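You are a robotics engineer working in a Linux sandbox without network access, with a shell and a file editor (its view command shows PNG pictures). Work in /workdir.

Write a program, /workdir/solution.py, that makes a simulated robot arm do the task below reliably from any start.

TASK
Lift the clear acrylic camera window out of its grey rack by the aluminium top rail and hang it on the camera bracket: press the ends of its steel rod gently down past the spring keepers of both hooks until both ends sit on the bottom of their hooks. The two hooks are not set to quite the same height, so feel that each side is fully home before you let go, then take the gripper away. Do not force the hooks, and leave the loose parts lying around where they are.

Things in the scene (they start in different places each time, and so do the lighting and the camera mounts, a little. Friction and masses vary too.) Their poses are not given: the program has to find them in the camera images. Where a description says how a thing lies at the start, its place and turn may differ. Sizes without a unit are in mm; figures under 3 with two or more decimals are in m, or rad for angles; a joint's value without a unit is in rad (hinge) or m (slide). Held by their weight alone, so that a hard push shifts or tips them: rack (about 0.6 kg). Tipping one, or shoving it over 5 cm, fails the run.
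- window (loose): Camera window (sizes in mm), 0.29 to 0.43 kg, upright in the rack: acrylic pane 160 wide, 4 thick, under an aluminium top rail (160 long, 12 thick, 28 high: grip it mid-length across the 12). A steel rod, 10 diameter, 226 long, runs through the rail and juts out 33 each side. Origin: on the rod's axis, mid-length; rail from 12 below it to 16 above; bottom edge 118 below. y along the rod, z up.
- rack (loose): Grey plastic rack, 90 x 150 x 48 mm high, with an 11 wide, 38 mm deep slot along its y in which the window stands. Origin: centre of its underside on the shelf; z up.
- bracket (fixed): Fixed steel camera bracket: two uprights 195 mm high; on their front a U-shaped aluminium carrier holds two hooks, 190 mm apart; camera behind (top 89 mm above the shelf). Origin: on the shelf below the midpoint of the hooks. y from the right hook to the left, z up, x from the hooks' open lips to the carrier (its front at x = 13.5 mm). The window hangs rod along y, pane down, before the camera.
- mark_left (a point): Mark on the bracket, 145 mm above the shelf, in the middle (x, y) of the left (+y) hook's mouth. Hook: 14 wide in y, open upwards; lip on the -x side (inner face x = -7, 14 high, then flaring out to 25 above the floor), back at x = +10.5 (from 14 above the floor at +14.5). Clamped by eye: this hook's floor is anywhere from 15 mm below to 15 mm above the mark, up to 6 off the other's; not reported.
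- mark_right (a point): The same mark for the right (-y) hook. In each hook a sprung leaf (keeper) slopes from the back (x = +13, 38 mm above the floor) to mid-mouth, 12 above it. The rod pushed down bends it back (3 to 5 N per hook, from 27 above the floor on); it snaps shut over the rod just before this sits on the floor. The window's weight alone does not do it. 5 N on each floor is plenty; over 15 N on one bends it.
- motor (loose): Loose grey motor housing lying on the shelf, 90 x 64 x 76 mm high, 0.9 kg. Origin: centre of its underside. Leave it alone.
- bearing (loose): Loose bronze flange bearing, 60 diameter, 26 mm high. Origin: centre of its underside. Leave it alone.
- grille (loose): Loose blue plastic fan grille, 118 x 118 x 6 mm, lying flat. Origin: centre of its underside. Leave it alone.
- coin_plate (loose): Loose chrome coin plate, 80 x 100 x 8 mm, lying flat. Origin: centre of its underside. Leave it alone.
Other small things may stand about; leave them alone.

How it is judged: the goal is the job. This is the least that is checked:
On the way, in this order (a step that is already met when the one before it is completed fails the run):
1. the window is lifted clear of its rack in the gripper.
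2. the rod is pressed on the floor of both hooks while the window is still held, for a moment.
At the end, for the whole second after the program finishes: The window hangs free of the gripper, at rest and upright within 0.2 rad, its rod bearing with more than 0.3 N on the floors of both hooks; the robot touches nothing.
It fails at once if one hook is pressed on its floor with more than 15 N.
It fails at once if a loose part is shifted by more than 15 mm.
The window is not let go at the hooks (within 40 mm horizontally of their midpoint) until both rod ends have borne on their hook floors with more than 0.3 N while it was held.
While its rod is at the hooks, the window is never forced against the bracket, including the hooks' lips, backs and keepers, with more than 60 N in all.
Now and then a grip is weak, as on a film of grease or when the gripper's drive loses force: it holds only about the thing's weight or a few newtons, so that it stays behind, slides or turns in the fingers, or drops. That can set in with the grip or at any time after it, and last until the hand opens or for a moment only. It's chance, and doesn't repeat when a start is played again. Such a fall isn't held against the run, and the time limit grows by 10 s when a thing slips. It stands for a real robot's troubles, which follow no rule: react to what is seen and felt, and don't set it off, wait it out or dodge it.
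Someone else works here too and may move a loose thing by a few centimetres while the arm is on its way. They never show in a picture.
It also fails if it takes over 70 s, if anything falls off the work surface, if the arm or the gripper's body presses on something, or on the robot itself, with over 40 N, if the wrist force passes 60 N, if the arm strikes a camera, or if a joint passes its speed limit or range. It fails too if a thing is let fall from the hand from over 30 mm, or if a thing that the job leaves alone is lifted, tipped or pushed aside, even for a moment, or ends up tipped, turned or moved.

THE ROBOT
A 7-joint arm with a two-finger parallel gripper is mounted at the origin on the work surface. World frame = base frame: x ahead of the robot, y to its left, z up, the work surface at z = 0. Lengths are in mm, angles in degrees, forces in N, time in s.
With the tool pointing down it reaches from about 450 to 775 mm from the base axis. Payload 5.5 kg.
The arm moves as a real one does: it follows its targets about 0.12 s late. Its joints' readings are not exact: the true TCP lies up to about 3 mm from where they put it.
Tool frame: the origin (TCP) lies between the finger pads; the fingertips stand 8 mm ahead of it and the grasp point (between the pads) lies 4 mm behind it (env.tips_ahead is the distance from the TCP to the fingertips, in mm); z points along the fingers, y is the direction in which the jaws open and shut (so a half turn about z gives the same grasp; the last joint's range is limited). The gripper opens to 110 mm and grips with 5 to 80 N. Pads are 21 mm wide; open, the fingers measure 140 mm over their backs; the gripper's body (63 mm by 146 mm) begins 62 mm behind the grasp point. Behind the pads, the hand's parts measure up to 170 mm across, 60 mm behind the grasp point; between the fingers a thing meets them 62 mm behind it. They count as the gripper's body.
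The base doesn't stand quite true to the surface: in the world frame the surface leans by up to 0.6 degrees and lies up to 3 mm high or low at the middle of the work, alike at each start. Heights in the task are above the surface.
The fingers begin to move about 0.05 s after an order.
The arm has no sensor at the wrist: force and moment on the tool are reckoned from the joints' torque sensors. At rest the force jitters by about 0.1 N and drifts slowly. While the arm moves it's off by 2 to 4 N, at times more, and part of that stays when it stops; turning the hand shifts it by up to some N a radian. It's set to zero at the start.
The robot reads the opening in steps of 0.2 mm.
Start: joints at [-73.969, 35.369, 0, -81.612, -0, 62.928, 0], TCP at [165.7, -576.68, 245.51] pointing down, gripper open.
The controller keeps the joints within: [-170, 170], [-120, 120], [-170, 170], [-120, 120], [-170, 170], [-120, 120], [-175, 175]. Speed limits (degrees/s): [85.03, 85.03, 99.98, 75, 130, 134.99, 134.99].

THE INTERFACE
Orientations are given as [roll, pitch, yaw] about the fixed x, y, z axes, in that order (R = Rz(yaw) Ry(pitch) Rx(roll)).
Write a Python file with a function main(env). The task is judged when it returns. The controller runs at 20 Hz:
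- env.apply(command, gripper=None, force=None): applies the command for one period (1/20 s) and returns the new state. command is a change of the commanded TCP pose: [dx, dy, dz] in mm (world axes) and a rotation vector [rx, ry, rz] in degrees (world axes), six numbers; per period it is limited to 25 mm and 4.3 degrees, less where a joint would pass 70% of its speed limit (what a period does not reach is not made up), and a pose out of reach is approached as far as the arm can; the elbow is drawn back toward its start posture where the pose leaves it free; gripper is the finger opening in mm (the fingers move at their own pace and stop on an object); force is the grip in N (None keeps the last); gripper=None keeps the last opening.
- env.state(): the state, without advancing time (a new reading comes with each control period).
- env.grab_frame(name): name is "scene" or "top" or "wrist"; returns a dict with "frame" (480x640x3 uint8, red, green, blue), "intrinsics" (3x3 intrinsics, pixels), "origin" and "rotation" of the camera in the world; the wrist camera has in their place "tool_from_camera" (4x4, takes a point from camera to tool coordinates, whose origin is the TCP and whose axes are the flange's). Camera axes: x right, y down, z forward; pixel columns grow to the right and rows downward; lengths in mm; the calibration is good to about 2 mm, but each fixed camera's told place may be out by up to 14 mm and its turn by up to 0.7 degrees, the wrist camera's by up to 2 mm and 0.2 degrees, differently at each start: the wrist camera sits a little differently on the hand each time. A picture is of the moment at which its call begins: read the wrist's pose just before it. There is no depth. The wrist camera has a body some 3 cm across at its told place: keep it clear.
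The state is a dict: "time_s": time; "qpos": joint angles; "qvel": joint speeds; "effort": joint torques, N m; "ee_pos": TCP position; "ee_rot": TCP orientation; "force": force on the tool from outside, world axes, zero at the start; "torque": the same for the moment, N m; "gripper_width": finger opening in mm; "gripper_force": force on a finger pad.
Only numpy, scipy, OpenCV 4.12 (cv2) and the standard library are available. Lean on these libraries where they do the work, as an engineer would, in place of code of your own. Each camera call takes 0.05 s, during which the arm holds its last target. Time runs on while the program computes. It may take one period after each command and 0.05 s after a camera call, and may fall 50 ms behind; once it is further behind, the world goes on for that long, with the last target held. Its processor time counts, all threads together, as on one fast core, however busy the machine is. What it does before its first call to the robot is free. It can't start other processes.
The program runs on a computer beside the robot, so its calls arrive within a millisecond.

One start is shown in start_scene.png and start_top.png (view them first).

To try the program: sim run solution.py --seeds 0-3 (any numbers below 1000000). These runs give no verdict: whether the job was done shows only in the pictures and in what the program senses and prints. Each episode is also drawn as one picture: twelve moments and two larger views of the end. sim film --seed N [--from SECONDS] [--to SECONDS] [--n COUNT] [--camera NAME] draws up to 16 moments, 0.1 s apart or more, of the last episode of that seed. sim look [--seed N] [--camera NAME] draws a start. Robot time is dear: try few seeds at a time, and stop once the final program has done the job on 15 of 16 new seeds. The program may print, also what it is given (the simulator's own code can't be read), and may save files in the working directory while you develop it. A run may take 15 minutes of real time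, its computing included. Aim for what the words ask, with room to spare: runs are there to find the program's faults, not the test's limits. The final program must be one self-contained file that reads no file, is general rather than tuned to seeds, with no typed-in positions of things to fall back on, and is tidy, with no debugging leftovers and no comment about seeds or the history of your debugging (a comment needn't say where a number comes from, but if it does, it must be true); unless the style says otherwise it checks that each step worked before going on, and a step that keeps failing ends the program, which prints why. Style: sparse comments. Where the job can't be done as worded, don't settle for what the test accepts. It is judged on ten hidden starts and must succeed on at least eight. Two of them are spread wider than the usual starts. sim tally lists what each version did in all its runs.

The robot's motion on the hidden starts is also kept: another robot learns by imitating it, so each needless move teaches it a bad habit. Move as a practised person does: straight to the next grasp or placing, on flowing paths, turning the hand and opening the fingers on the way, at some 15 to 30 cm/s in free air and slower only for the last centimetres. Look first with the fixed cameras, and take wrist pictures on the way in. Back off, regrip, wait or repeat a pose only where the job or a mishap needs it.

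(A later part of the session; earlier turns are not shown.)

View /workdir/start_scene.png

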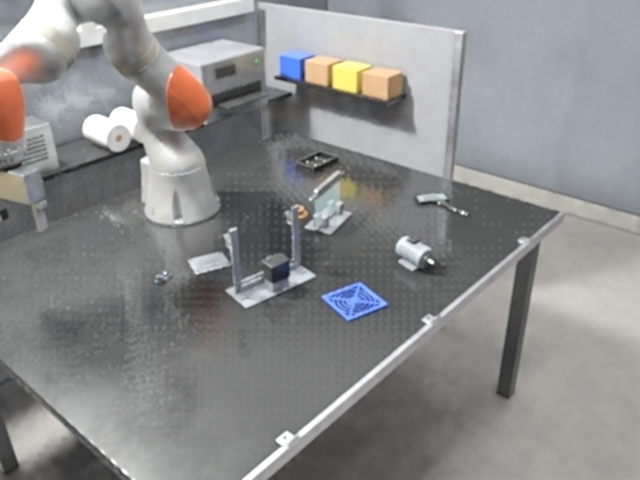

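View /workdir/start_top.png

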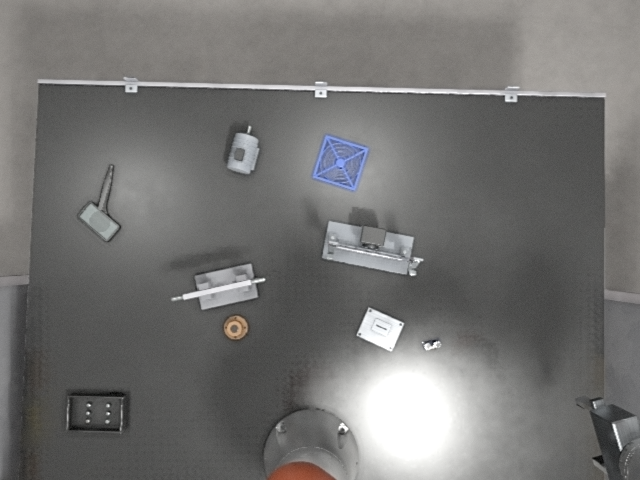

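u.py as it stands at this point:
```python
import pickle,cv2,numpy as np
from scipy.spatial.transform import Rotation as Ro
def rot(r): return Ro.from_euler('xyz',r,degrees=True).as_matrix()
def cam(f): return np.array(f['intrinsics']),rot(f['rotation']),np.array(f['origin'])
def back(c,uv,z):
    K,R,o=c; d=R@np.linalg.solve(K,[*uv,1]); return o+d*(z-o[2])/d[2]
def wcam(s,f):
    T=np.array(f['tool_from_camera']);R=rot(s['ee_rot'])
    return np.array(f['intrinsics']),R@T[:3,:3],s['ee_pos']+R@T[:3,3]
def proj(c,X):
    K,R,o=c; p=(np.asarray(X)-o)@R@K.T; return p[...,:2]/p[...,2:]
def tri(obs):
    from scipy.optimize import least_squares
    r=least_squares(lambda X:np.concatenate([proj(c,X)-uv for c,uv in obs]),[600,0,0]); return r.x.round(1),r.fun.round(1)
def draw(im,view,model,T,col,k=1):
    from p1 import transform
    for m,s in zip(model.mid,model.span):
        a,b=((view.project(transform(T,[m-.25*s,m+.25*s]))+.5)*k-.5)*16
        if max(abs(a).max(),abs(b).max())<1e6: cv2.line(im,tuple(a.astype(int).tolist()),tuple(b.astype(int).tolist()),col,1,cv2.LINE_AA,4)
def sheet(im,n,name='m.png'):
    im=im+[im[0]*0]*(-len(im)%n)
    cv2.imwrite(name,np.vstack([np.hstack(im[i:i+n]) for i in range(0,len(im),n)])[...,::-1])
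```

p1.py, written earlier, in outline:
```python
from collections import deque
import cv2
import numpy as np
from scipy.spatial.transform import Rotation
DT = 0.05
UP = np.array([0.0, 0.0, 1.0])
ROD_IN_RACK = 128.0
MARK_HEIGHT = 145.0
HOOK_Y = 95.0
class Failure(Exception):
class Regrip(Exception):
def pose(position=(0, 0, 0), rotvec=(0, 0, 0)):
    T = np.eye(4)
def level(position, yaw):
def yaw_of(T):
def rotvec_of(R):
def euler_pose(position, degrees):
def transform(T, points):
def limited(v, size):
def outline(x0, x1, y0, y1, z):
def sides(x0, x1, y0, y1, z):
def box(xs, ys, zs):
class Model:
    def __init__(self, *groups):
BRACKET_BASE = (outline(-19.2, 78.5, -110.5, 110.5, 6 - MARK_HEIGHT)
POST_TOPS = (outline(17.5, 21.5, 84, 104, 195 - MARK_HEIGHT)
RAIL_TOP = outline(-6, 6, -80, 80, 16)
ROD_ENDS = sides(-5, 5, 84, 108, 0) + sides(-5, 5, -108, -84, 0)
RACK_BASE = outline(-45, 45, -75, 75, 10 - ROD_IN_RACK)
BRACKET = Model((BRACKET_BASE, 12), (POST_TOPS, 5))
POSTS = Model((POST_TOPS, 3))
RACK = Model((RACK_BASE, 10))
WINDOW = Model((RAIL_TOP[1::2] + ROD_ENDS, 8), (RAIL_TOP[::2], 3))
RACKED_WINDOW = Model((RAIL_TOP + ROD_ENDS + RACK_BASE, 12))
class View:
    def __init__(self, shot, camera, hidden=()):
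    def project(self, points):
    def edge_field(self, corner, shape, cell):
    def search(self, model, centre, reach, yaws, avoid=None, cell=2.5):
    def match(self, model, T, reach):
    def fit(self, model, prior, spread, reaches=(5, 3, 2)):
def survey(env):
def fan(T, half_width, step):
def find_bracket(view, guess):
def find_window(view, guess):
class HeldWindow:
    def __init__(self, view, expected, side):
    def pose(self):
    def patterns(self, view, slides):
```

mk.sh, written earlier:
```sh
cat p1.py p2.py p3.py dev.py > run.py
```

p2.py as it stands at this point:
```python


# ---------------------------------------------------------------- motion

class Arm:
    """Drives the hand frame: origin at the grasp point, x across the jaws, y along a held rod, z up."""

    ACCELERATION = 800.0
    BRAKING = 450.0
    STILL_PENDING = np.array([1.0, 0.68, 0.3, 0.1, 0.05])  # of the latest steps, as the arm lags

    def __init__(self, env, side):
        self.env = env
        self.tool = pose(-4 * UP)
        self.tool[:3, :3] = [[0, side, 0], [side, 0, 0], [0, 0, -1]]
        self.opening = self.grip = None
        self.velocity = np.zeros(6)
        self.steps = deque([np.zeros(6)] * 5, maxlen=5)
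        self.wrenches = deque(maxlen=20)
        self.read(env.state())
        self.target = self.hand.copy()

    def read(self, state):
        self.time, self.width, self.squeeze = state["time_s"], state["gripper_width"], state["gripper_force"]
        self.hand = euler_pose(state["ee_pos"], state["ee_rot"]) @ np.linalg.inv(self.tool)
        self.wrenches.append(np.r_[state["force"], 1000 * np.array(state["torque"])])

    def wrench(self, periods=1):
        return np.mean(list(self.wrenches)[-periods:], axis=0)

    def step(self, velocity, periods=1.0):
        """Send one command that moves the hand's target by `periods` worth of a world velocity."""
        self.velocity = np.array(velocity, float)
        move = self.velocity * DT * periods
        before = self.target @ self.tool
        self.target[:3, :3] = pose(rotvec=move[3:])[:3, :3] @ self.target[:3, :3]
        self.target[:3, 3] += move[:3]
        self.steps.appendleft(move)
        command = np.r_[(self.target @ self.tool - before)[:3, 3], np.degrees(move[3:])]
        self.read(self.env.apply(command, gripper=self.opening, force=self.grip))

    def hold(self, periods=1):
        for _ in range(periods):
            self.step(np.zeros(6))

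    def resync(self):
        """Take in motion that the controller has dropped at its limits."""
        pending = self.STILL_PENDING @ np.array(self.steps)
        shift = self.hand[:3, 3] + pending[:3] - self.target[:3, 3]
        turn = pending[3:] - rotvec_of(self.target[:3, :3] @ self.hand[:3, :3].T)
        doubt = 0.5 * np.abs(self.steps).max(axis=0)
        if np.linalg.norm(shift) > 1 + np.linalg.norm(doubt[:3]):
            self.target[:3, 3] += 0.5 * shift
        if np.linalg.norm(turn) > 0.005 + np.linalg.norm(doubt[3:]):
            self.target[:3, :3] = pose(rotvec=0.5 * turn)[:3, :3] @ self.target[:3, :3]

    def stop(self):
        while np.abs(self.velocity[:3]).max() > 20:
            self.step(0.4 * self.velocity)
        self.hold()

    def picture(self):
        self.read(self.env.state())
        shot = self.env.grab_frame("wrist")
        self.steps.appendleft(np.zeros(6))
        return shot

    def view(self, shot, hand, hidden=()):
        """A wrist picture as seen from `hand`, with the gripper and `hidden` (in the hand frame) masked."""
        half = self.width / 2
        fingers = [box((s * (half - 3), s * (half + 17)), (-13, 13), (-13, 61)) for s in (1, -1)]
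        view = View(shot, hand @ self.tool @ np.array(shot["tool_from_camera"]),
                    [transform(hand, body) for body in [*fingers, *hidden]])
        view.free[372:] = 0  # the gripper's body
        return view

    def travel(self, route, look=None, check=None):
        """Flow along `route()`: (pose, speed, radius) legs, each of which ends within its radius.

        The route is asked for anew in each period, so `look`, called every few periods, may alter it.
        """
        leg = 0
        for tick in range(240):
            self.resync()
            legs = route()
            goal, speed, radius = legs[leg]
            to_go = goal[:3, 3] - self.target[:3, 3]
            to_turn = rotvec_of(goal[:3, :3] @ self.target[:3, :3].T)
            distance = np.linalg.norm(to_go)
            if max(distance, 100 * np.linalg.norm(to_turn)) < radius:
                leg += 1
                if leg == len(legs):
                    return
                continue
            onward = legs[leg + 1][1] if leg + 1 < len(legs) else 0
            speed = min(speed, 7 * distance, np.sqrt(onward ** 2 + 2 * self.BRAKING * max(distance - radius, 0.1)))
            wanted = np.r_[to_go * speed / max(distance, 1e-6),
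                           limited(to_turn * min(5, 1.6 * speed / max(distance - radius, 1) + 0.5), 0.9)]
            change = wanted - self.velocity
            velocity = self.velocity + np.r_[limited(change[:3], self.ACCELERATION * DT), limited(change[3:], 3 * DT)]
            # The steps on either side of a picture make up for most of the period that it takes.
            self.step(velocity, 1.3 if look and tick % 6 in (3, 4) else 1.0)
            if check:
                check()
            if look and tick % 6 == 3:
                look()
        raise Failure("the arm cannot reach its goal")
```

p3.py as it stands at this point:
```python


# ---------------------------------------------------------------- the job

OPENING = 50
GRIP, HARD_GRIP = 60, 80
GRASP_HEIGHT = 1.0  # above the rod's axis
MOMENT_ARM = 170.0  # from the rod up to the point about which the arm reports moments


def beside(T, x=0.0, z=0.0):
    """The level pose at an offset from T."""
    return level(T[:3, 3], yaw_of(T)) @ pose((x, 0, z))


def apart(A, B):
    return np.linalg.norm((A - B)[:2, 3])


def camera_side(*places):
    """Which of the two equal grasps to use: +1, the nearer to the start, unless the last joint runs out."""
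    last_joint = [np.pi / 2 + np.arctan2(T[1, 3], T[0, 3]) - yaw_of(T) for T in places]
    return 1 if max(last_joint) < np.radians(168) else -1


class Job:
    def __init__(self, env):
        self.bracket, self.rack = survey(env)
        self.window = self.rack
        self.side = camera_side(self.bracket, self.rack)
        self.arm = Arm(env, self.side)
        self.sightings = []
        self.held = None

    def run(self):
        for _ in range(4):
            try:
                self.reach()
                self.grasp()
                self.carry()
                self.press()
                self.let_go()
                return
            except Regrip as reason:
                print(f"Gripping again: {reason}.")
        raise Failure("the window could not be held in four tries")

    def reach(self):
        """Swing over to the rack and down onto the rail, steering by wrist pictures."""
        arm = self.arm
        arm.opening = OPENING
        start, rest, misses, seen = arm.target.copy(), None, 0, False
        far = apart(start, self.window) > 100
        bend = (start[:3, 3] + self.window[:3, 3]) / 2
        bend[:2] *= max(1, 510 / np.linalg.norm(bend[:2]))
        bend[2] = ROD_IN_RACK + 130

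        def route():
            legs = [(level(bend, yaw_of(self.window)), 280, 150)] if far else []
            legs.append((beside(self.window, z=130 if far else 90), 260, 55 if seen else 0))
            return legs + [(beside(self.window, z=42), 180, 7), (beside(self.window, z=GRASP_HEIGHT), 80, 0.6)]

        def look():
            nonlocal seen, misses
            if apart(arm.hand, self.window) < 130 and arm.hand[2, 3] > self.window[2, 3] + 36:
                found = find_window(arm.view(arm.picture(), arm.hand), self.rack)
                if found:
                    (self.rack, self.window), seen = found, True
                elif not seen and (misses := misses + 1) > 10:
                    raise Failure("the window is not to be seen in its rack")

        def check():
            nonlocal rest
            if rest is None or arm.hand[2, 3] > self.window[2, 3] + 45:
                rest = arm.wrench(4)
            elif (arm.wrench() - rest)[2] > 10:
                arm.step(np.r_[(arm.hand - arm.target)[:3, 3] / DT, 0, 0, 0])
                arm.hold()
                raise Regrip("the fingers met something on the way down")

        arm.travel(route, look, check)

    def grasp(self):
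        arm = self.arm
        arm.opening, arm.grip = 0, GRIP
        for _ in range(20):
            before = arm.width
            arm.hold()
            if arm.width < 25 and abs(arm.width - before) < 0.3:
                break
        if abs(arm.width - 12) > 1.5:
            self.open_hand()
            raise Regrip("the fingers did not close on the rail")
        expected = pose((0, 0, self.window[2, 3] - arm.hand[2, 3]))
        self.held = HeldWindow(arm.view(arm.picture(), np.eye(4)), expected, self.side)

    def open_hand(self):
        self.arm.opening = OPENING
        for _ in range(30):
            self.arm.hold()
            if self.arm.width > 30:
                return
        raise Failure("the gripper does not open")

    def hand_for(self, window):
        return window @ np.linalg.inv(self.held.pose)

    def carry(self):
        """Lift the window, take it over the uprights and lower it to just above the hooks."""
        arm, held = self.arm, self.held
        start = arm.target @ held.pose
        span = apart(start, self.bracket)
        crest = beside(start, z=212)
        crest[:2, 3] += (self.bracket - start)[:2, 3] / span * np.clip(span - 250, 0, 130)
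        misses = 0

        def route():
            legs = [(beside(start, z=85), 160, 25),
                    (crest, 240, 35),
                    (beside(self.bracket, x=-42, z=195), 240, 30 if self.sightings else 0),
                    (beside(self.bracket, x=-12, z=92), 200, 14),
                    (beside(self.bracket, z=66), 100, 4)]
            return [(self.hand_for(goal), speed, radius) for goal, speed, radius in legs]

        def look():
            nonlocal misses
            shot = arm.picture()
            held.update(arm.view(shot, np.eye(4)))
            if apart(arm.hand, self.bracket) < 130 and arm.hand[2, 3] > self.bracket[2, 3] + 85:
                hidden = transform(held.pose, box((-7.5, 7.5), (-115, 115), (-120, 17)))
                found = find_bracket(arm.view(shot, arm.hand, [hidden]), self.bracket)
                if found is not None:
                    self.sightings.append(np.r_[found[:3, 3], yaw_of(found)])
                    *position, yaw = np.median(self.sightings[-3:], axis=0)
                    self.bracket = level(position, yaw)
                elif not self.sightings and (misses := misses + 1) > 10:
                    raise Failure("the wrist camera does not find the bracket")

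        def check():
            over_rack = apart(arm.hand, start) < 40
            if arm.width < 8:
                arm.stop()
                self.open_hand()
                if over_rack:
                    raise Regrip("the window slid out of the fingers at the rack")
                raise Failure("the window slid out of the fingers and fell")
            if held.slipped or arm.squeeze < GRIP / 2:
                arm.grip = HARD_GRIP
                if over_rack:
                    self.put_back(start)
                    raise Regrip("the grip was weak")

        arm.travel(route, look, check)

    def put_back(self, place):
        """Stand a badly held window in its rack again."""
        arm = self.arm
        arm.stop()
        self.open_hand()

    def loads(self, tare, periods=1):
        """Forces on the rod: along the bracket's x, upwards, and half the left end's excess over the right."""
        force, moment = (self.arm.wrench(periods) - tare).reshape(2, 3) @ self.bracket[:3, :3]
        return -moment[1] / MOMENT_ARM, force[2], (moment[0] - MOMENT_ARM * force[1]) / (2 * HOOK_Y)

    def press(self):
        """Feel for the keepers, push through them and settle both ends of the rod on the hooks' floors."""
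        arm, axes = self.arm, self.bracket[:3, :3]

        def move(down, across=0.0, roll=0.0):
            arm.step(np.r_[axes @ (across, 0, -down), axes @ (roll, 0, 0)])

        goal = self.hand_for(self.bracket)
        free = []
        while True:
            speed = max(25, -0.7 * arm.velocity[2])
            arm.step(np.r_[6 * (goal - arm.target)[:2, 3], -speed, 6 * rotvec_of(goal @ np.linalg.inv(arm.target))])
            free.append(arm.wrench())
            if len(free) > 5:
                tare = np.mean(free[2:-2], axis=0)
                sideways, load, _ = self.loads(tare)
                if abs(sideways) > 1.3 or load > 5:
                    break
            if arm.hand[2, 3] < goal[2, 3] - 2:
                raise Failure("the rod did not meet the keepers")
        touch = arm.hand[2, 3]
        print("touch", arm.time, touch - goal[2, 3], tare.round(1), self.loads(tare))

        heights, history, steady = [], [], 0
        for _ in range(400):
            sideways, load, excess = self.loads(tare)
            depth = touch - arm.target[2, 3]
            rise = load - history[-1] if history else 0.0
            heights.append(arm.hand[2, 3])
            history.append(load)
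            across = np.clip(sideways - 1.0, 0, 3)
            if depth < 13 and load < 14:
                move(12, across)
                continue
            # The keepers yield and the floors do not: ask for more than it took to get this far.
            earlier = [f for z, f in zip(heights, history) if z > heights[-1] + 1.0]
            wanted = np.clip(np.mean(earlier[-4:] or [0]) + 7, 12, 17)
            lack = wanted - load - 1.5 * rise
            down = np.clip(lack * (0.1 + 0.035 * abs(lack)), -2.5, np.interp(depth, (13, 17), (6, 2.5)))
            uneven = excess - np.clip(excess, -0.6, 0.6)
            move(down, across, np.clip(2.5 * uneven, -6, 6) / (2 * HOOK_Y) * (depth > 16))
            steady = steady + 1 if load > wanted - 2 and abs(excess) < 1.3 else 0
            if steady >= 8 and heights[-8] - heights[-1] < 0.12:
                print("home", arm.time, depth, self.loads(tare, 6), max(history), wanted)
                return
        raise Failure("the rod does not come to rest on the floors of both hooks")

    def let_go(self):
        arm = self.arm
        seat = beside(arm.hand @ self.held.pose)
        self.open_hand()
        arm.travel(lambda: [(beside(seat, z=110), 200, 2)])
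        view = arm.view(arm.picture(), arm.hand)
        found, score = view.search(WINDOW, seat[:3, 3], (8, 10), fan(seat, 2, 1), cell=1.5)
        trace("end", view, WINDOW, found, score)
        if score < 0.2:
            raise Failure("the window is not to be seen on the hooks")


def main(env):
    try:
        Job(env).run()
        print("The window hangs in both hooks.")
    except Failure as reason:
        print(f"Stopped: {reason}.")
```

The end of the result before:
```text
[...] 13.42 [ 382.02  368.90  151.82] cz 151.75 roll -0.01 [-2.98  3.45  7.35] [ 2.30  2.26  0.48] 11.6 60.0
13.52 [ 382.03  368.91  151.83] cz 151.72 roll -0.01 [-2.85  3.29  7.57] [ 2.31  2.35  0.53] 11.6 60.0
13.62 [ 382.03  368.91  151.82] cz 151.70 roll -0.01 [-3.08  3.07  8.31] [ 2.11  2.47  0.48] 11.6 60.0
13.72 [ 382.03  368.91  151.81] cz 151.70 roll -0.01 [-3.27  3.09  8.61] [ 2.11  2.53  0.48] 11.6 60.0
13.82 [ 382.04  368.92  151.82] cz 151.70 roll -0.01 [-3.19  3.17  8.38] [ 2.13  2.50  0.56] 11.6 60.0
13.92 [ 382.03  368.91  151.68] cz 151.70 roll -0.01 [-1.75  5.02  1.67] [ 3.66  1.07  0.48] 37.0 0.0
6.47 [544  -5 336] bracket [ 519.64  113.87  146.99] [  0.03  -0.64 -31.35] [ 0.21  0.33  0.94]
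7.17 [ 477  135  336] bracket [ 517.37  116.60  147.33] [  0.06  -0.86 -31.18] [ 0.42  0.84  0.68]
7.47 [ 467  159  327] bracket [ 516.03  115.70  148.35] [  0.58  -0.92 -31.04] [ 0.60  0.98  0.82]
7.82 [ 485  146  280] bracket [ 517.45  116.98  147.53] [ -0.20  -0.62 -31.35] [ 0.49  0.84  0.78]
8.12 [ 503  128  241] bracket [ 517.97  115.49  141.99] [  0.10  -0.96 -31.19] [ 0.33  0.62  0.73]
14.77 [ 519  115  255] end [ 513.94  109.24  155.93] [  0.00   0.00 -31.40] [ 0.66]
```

```bash
cd /workdir; python3 - <<'E'
def sub(f,*pairs):
    s=open(f).read()
    for a,b in pairs:
        assert s.count(a)==1,a
        s=s.replace(a,b)
    open(f,'w').write(s)
sub('p2.py',("""            onward = legs[leg + 1][1] if leg + 1 < len(legs) else 0
""","""            onward = 0.0
            if leg + 1 < len(legs):
                after = (legs[leg + 1][0] - goal)[:3, 3]
                sharpness = 1 - limited(after, 1) @ limited(to_go, 1)
                onward = min(legs[leg + 1][1], np.sqrt(600 * radius / max(sharpness, 0.2)))
"""))
s=open('p3.py').read()
a=s.index("    def put_back");b=s.index("    def let_go")
s=s[:a]+'''    def put_back(self, place):
        """Stand a badly held window in its rack again and let go of it."""
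        arm, held = self.arm, self.held

        def route():
            height = (arm.target @ held.pose - place)[2, 3]
            return [(self.hand_for(beside(place, z=min(height, 52))), 150, 1),
                    (self.hand_for(beside(place, z=min(height, 6))), 50, 1)]

        arm.stop()
        self.watch_grip()
        arm.travel(route, self.watch_grip, self.guard(at_rack=lambda: True))
        rest = arm.wrench(3)
        while (arm.hand @ held.pose - place)[2, 3] > -1 and (arm.wrench() - rest)[2] < 4:
            arm.step((0, 0, -6, 0, 0, 0))
        self.open_hand()

    def loads(self, tare, periods=1):
        """Forces on the rod: along the bracket's x, upwards, and half the left end's excess over the right."""
        force, moment = (self.arm.wrench(periods) - tare).reshape(2, 3) @ self.bracket[:3, :3]
        return force[0], force[2], (moment[0] - MOMENT_ARM * force[1]) / (2 * HOOK_Y)

    def meet_keepers(self):
        """Lower the rod until a keeper pushes it sideways. Returns the wrench of the free window."""
        arm = self.arm
        goal = self.hand_for(self.bracket)
        lowest = self.bracket[2, 3] - 5
        free = []
        while arm.hand[2, 3] > lowest:
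            speed = max(25, -0.7 * arm.velocity[2])
            arm.step(np.r_[6 * (goal - arm.target)[:2, 3], -speed, 6 * rotvec_of(goal @ np.linalg.inv(arm.target))])
            free.append(arm.wrench())
            if arm.width < 2:
                raise Failure("the window slid out of the fingers above the hooks")
            if len(free) > 5:
                tare = np.mean(free[2:-2][-16:], axis=0)
                sideways, load, _ = self.loads(tare)
                if abs(sideways) > 2.7 or load > 5:
                    return tare
        raise Failure("the rod did not meet the keepers")

    def press(self, tare):
        """Push through the keepers, then roll the hand until both floors bear alike."""
        arm, axes = self.arm, self.bracket[:3, :3]
        touch, slide = arm.hand[2, 3], self.held.slide
        heights, history, steady = [], [], 0
        print("touch %.2f %.1f" % (arm.time, touch - self.bracket[2, 3]))  #DEV
        for tick in range(760):
            sideways, load, excess = self.loads(tare)
            depth = touch - arm.target[2, 3]
            rise = load - history[-1] if history else 0.0
            heights.append(arm.hand[2, 3])
            history.append(load)
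            # The keepers yield and the floors do not: ask for more than it took to get this far.
            earlier = [f for z, f in zip(heights, history) if z > heights[-1] + 1.0]
            wanted = np.clip(np.mean(earlier[-4:] or [0]) + 7, 12, 17)
            if depth < 13 and load < 14:
                down = 12
            else:
                lack = wanted - load - 1.5 * rise
                down = np.clip(lack * (0.1 + 0.035 * abs(lack)), -2.5, np.interp(depth, (13, 17), (6, 2.5)))
            slack = 0.6 if load > 9 else 1.8
            roll = np.clip(3 * (excess - np.clip(excess, -slack, slack)), -6, 6) / (2 * HOOK_Y) * (depth > 13)
            off_lip = np.clip(sideways - 2, 0, 3)
            arm.step(np.r_[axes @ (off_lip, 0, -down), axes @ (roll, 0, 0)])

            steady = steady + 1 if load > wanted - 2 and abs(excess) < 1.3 else 0
            if steady >= 8 and heights[-8] - heights[-1] < 0.12 and depth > 10:
                print("home %.2f depth %.1f" % (arm.time, depth), np.round(self.loads(tare, 6), 1), "peak %.1f want %.1f roll %.2f" % (max(history), wanted, np.degrees(arm.hand[2, 1])))  #DEV
                return
            if depth > 24 and load < wanted - 3 and tick % 8 == 0:
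                self.watch_grip()
                if self.held.slide > slide + 2:
                    arm.grip = HARD_GRIP
                # A weak grip slides before the full load is reached. If the keepers have
                # stopped pushing sideways they are shut, and it is the floors that stop the rod.
                sideways, load, excess = self.loads(tare, 8)
                if self.held.slide > slide + 3.5 and abs(sideways) < 2.5 and load > 3 and abs(excess) < 1.5:
                    print("home sliding", arm.time, depth, sideways, load, excess)  #DEV
                    return
            if depth > 75:
                break
        raise Failure("the rod does not come to rest on the floors of both hooks")

'''+s[b:]
open('p3.py','w').write(s)
sub('p3.py',("self.press()","self.press(self.meet_keepers())"),
('''    def open_hand(self):
        self.arm.opening = OPENING''','''    def open_hand(self, opening=OPENING):
        self.arm.opening = opening'''),("self.arm.width > 30","self.arm.width > 26"),
("        self.open_hand()\n        arm.travel(lambda","        self.open_hand(28)\n        arm.travel(lambda"),
('''    def carry(self):''','''    def watch_grip(self):
        shot = self.arm.picture()
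        self.held.update(self.arm.view(shot, np.eye(4)))
        return shot

    def guard(self, at_rack):
        """A check for moves with the window: it is still in the fingers and strikes nothing."""
        arm, rest = self.arm, self.arm.wrench(3)

        def check():
            if arm.width < 8:
                arm.stop()
                self.open_hand()
                if at_rack():
                    raise Regrip("the window slid out of the fingers at the rack")
                raise Failure("the window slid out of the fingers and fell")
            if np.linalg.norm((arm.wrench() - rest)[:3]) > 22:
                arm.recoil()
                raise Failure("the window struck something")

        return check

    def carry(self):'''),
('''            shot = arm.picture()
            held.update(arm.view(shot, np.eye(4)))
''','''            shot = self.watch_grip()
'''),
('''            over_rack = apart(arm.hand, start) < 40
            if arm.width < 8:
                arm.stop()
                self.open_hand()
                if over_rack:
                    raise Regrip("the window slid out of the fingers at the rack")
                raise Failure("the window slid out of the fingers and fell")
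            if held.slipped or arm.squeeze < GRIP / 2:
                arm.grip = HARD_GRIP
                if over_rack:
''','''            guard()
            if held.slide < -2.5 or arm.squeeze < GRIP / 2:
                arm.grip = HARD_GRIP
                if apart(arm.hand, start) < 60:
'''),
("        misses = 0\n","        guard, misses = self.guard(at_rack=lambda: apart(arm.hand, start) < 60), 0\n"),
('''                arm.step(np.r_[(arm.hand - arm.target)[:3, 3] / DT, 0, 0, 0])
                arm.hold()
''','''                arm.recoil()
'''))
sub('p2.py',("    def picture(self):",'''    def recoil(self):
        """Take back the motion that is still under way."""
        self.step(np.r_[(self.hand - self.target)[:3, 3] / DT, 0, 0, 0])
        self.hold(3)

    def picture(self):'''))
E
sh mk.sh; sim run run.py --seeds 2,3,6,7,15,28
```

```text
seed 2: ran (15.97 s, 0.17 s of it while the program computed)
  peaks (forces smoothed over 0.04 s; joint_speed as a share of its limit): {'wrist_N': 10.7, 'joint_speed': 0.51}
  printed:
    touch 9.87 22.3
    home 13.57 depth 19.6 [-0.9 11.5 -0. ] peak 11.7 want 12.0 roll 0.47
    The window hangs in both hooks.
    log 480763 t=14.7
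seed 3: ran (17.1 s, 0.25 s of it while the program computed)
  peaks (forces smoothed over 0.04 s; joint_speed as a share of its limit): {'wrist_N': 9.31, 'joint_speed': 0.41}
  printed:
    touch 11.10 24.8
    home 14.65 depth 18.7 [-1.7 11.4  0.3] peak 11.6 want 12.0 roll 0.95
    The window hangs in both hooks.
    log 508442 t=15.8
seed 6: ran (16.52 s, 0.17 s of it while the program computed)
  peaks (forces smoothed over 0.04 s; joint_speed as a share of its limit): {'wrist_N': 10.89, 'joint_speed': 0.41}
  printed:
    touch 9.87 28.3
    home 14.12 depth 20.7 [-2.3 11.5 -0.2] peak 11.6 want 12.0 roll -0.30
    The window hangs in both hooks.
    log 472268 t=15.2
seed 7: ran (18.43 s, 0.18 s of it while the program computed)
  peaks (forces smoothed over 0.04 s; joint_speed as a share of its limit): {'wrist_N': 9.57, 'joint_speed': 0.4}
  printed:
    touch 11.93 22.6
    home 16.03 depth 20.3 [-3.5 11.1  0. ] peak 11.4 want 12.0 roll 0.74
    The window hangs in both hooks.
    log 458780 t=17.1
seed 15: ran (18.07 s, 0.17 s of it while the program computed)
  peaks (forces smoothed over 0.04 s; joint_speed as a share of its limit): {'wrist_N': 13.71, 'joint_speed': 0.65}
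  printed:
    touch 10.47 15.1
    home 15.67 depth 22.6 [-0.5 11.3 -0.4] peak 11.5 want 12.0 roll 0.05
    The window hangs in both hooks.
    log 513943 t=16.8
seed 28: ran (16.17 s, 0.17 s of it while the program computed)
  peaks (forces smoothed over 0.04 s; joint_speed as a share of its limit): {'wrist_N': 10.0, 'joint_speed': 0.49}
  printed:
    touch 10.07 35.9
    home 13.78 depth 19.7 [-3.1 10.2  1. ] peak 10.8 want 12.0 roll 0.09
    The window hangs in both hooks.
    log 465657 t=14.9
seed 2 drawn, picture: /workdir/pics/film_14_2.png
seed 3 drawn, picture: /workdir/pics/film_14_3.png
seed 6 drawn, picture: /workdir/pics/film_14_6.png
seed 7 drawn, picture: /workdir/pics/film_14_7.png
seed 15 drawn, picture: /workdir/pics/film_14_15.png
seed 28 drawn, picture: /workdir/pics/film_14_28.png
6 run
```

View /workdir/pics/film_14_15.png

```bash
cd /workdir; cat > st.py <<'E'
import sys,glob,os; from u import *; from p1 import *
np.set_printoptions(precision=1,suppress=True,linewidth=220)
for f in sorted(glob.glob('d/L*.pkl'),key=os.path.getmtime)[-int(sys.argv[1]):]:
    L=pickle.load(open(f,'rb'));print(f)
    for name in('window','bracket','end'):
        tr=[t for t in L['tr'] if t[1]==name]
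        if tr: print('  ',name,' | '.join('z%d %s %.1f %s'%(L['shots'][t[2]][1]['ee_pos'][2],(np.linalg.inv(tr[-1][7])@t[7])[:3,3],np.degrees(yaw_of(t[7])),' '.join('%.2f'%a for a in t[8])) for t in tr[-4:]))
    h=[t for t in L['tr'] if t[1]=='held'];print('   held',h[0][7][:3,3],'slide',set(float(t[8][0]) for t in h),'min %.2f'%min(t[8][2] for t in h),'squeeze',min(s['gripper_force'] for s in L['st'] if s['gripper_width']<12.5))
E
python3 st.py 6; python3 -c "
from u import *
L=pickle.load(open('d/L458780.pkl','rb'))['st']
for a,b in zip(L[:220:3],L[3::3]): print('%.1f'%b['time_s'],b['ee_pos'].round(),round(b['ee_rot'][2]),round(np.linalg.norm(a['ee_pos']-b['ee_pos'])/(b['time_s']-a['time_s'])),end='; ')"
```

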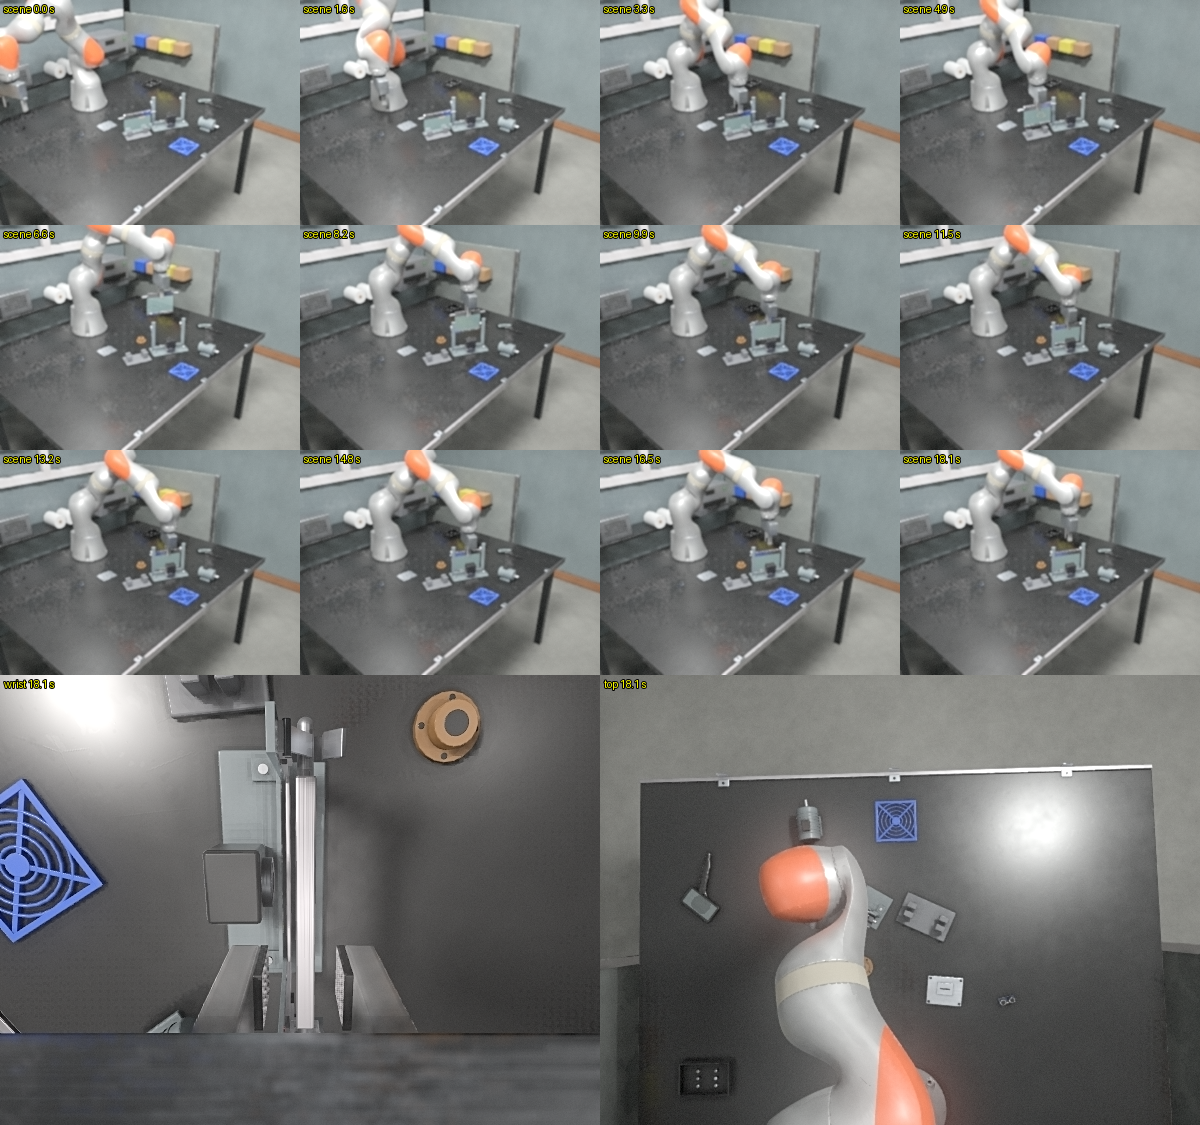

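```text
d/L472268.pkl
   window z253 [ 0.9 -0.8  1. ] 23.3 0.53 0.53 0.97 | z253 [0.5 0.1 0.5] 22.8 0.70 1.00 0.92 | z241 [ 0.3  0.2 -0.2] 22.9 0.69 0.97 0.88 | z186 [ 0.  0. -0.] 22.9 0.57 0.70 0.93
   bracket z338 [ 0.2 -0.3  1.4] 3.4 0.37 0.64 0.80 | z328 [-0.8 -0.   3.7] 3.3 0.50 0.88 0.81 | z276 [ 0.  -0.1  0.7] 3.3 0.33 0.65 0.82 | z238 [ 0.  0. -0.] 3.4 0.34 0.62 0.81
   end z252 [ 0. -0.  0.] 3.1 0.66
   held [-0.3 -0.4  0.5] slide {0.0} min 0.78 squeeze 59.97081756591797
d/L508442.pkl
   window z253 [1.3 0.  0.6] 19.9 0.53 0.53 1.00 | z253 [ 0.6 -0.3  0.7] 19.9 0.72 0.93 0.84 | z241 [ 0.4 -0.3  0.4] 19.9 0.72 0.93 0.73 | z185 [0. 0. 0.] 19.7 0.52 0.70 0.71
   bracket z337 [0.1 0.7 2.6] 10.8 0.38 0.62 0.83 | z332 [ 0.2 -0.8  1. ] 10.8 0.39 0.67 0.81 | z289 [ 0.  -0.5  0. ] 10.9 0.36 0.65 0.71 | z245 [0. 0. 0.] 10.9 0.35 0.62 0.75
   end z251 [0. 0. 0.] 10.9 0.68
   held [ 0.4 -1.1  0.5] slide {0.0} min 0.71 squeeze 59.982914328575134
d/L458780.pkl
   window z253 [0.2 0.5 0.2] 4.1 0.67 0.77 0.98 | z243 [-0.   0.5 -0.4] 4.1 0.78 0.97 0.91 | z190 [-0.2  0.  -0.5] 4.0 0.64 0.73 0.77 | z157 [0. 0. 0.] 4.0 0.50 0.63 0.55
   bracket z336 [-0.6  0.2  2. ] 6.1 0.47 0.73 0.82 | z332 [-0.4 -0.1  1.8] 6.1 0.41 0.68 0.75 | z287 [ 0.  -0.2 -0.1] 6.1 0.36 0.64 0.74 | z245 [0. 0. 0.] 6.1 0.35 0.62 0.68
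   end z248 [0. 0. 0.] 6.1 0.66
   held [ 1.  -0.2  0.1] slide {0.0} min 0.83 squeeze 59.97766077518463
d/L480763.pkl
   window z253 [0.1 0.6 0.6] -5.8 0.71 0.80 0.81 | z244 [-0.3  0.8 -0.4] -5.9 0.73 1.00 0.73 | z192 [-0.2  0.2 -0.7] -6.2 0.62 0.73 0.84 | z157 [-0.  0.  0.] -6.1 0.47 0.63 0.74
   bracket z339 [ 0.7  0.4 -0.7] -19.4 0.34 0.53 0.76 | z338 [-0.9  0.4  3.7] -19.3 0.37 0.64 0.80 | z303 [-0.4  0.1  2.2] -19.4 0.36 0.66 0.76 | z254 [-0.  0.  0.] -19.2 0.32 0.63 0.75
   end z244 [-0.  0.  0.] -19.5 0.55
   held [ 0.2 -0.1  0. ] slide {0.0, -4.0} min 0.61 squeeze 24.805825352668762
d/L465657.pkl
   window z253 [ 0.6 -0.1  0.9] -8.6 0.66 0.87 0.81 | z244 [ 0.4  0.5 -0.8] -8.1 0.81 1.00 0.95 | z194 [ 0.7 -0.3 -0.4] -8.3 0.67 0.77 0.78 | z159 [0. 0. 0.] -8.0 0.48 0.63 0.53
   bracket z336 [-2.9 -1.4  5.4] 43.2 0.40 0.65 0.67 | z327 [-0.2 -0.3  1.3] 43.4 0.41 0.72 0.73 | z276 [-0.1  0.1  0.7] 43.3 0.43 0.65 0.80 | z235 [0. 0. 0.] 43.2 0.36 0.62 0.76
   end z254 [0. 0. 0.] 44.4 0.70
   held [ 1.2  0.  -0. ] slide {0.0} min 0.80 squeeze 59.972795248031616
d/L513943.pkl
   window z253 [0.8 1.1 2.3] -25.7 0.53 0.67 0.88 | z243 [ 0.5  1.8 -0.3] -25.9 0.68 0.83 0.70 | z191 [-0.5  0.  -1.5] -25.6 0.60 0.73 0.43 | z159 [ 0.  0. -0.] -26.0 0.48 0.63 0.58
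   bracket z336 [-1.4  1.8  3.9] -31.5 0.44 0.78 0.77 | z323 [ 0.6  1.8 -0.2] -31.6 0.40 0.73 0.65 | z265 [ 2.1  3.  -3.7] -32.4 0.34 0.64 0.63 | z230 [0. 0. 0.] -31.6 0.34 0.61 0.71
   end z232 [ 0. -0.  0.] -30.6 0.71
   held [ 2.2 -1.6  0.5] slide {0.0} min 0.91 squeeze 59.9698680639267
0.4 [ 170. -571.  246.] 105 45; 0.6 [ 187. -550.  246.] 102 183; 0.7 [ 212. -519.  247.] 100 264; 0.9 [ 243. -482.  248.] 99 323; 1.0 [ 270. -448.  248.] 98 291; 1.2 [ 301. -410.  249.] 97 324; 1.3 [ 328. -376.  250.] 96 292; 1.5 [ 358. -338.  251.] 96 324; 1.6 [ 383. -302.  252.] 96 293; 1.8 [ 397. -259.  252.] 96 299; 1.9 [ 406. -219.  252.] 96 273; 2.1 [ 415. -175.  252.] 96 298; 2.2 [ 424. -135.  252.] 96 273; 2.4 [433. -91. 253.] 96 298; 2.5 [441. -51. 253.] 96 273; 2.7 [450.  -7. 253.] 96 298; 2.8 [459.  33. 253.] 96 273; 3.0 [468.  77. 253.] 96 299; 3.1 [477. 117. 253.] 96 273; 3.3 [486. 161. 254.] 96 299; 3.5 [496. 211. 254.] 96 256; 3.6 [503. 244. 254.] 96 226; 3.8 [510. 279. 254.] 96 181; 4.0 [513. 293. 248.] 95 104; 4.2 [516. 301. 225.] 95 124; 4.3 [516. 300. 199.] 94 173; 4.5 [517. 298. 171.] 94 141; 4.7 [517. 297. 157.] 94 91; 4.9 [517. 296. 143.] 94 73; 5.0 [517. 296. 131.] 94 80; 5.2 [516. 295. 123.] 94 55; 5.3 [516. 295. 121.] 94 11; 5.5 [516. 295. 121.] 94 1; 5.7 [516. 295. 124.] 94 14; 5.9 [516. 295. 145.] 94 108; 6.0 [516. 295. 168.] 94 155; 6.2 [517. 292. 195.] 94 175; 6.3 [520. 275. 221.] 94 210; 6.5 [524. 246. 252.] 94 214; 6.7 [528. 221. 278.] 94 240; 6.9 [533. 192. 309.] 94 216; 7.1 [538. 155. 333.] 94 218; 7.2 [540. 124. 337.] 95 209; 7.4 [543.  78. 337.] 95 233; 7.6 [545.  45. 338.] 95 217; 7.8 [548.  -1. 338.] 95 233; 7.9 [550. -34. 337.] 96 217; 8.1 [553. -80. 337.] 96 233; 8.3 [ 555. -113.  337.] 96 217; 8.5 [ 558. -159.  337.] 96 233; 8.6 [ 560. -192.  337.] 96 217; 8.8 [ 562. -237.  336.] 96 227; 9.0 [ 565. -261.  335.] 96 158; 9.2 [ 570. -279.  320.] 96 123; 9.3 [ 578. -282.  297.] 96 162; 9.5 [ 587. -277.  264.] 96 172; 9.7 [ 593. -273.  245.] 96 136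; 9.9 [ 599. -271.  228.] 96 93; 10.0 [ 604. -269.  216.] 96 88; 10.2 [ 606. -268.  210.] 96 32; 10.4 [ 607. -268.  206.] 96 25; 10.5 [ 607. -268.  203.] 96 25; 10.7 [ 607. -268.  199.] 96 25; 10.8 [ 607. -268.  195.] 96 25; 11.0 [ 607. -268.  191.] 96 25; 11.1 [ 607. -268.  188.] 96 25; 11.3 [ 607. -268.  184.] 96 25; 11.4 [ 607. -268.  180.] 96 25; 11.6 [ 607. -268.  176.] 96 25; 11.7 [ 607. -268.  173.] 96 25; 11.9 [ 607. -268.  169.] 96 25; 12.0 [ 607. -268.  165.] 96 23; 12.2 [ 607. -268.  163.] 96 14; 12.3 [ 607. -268.  161.] 96 12;
```

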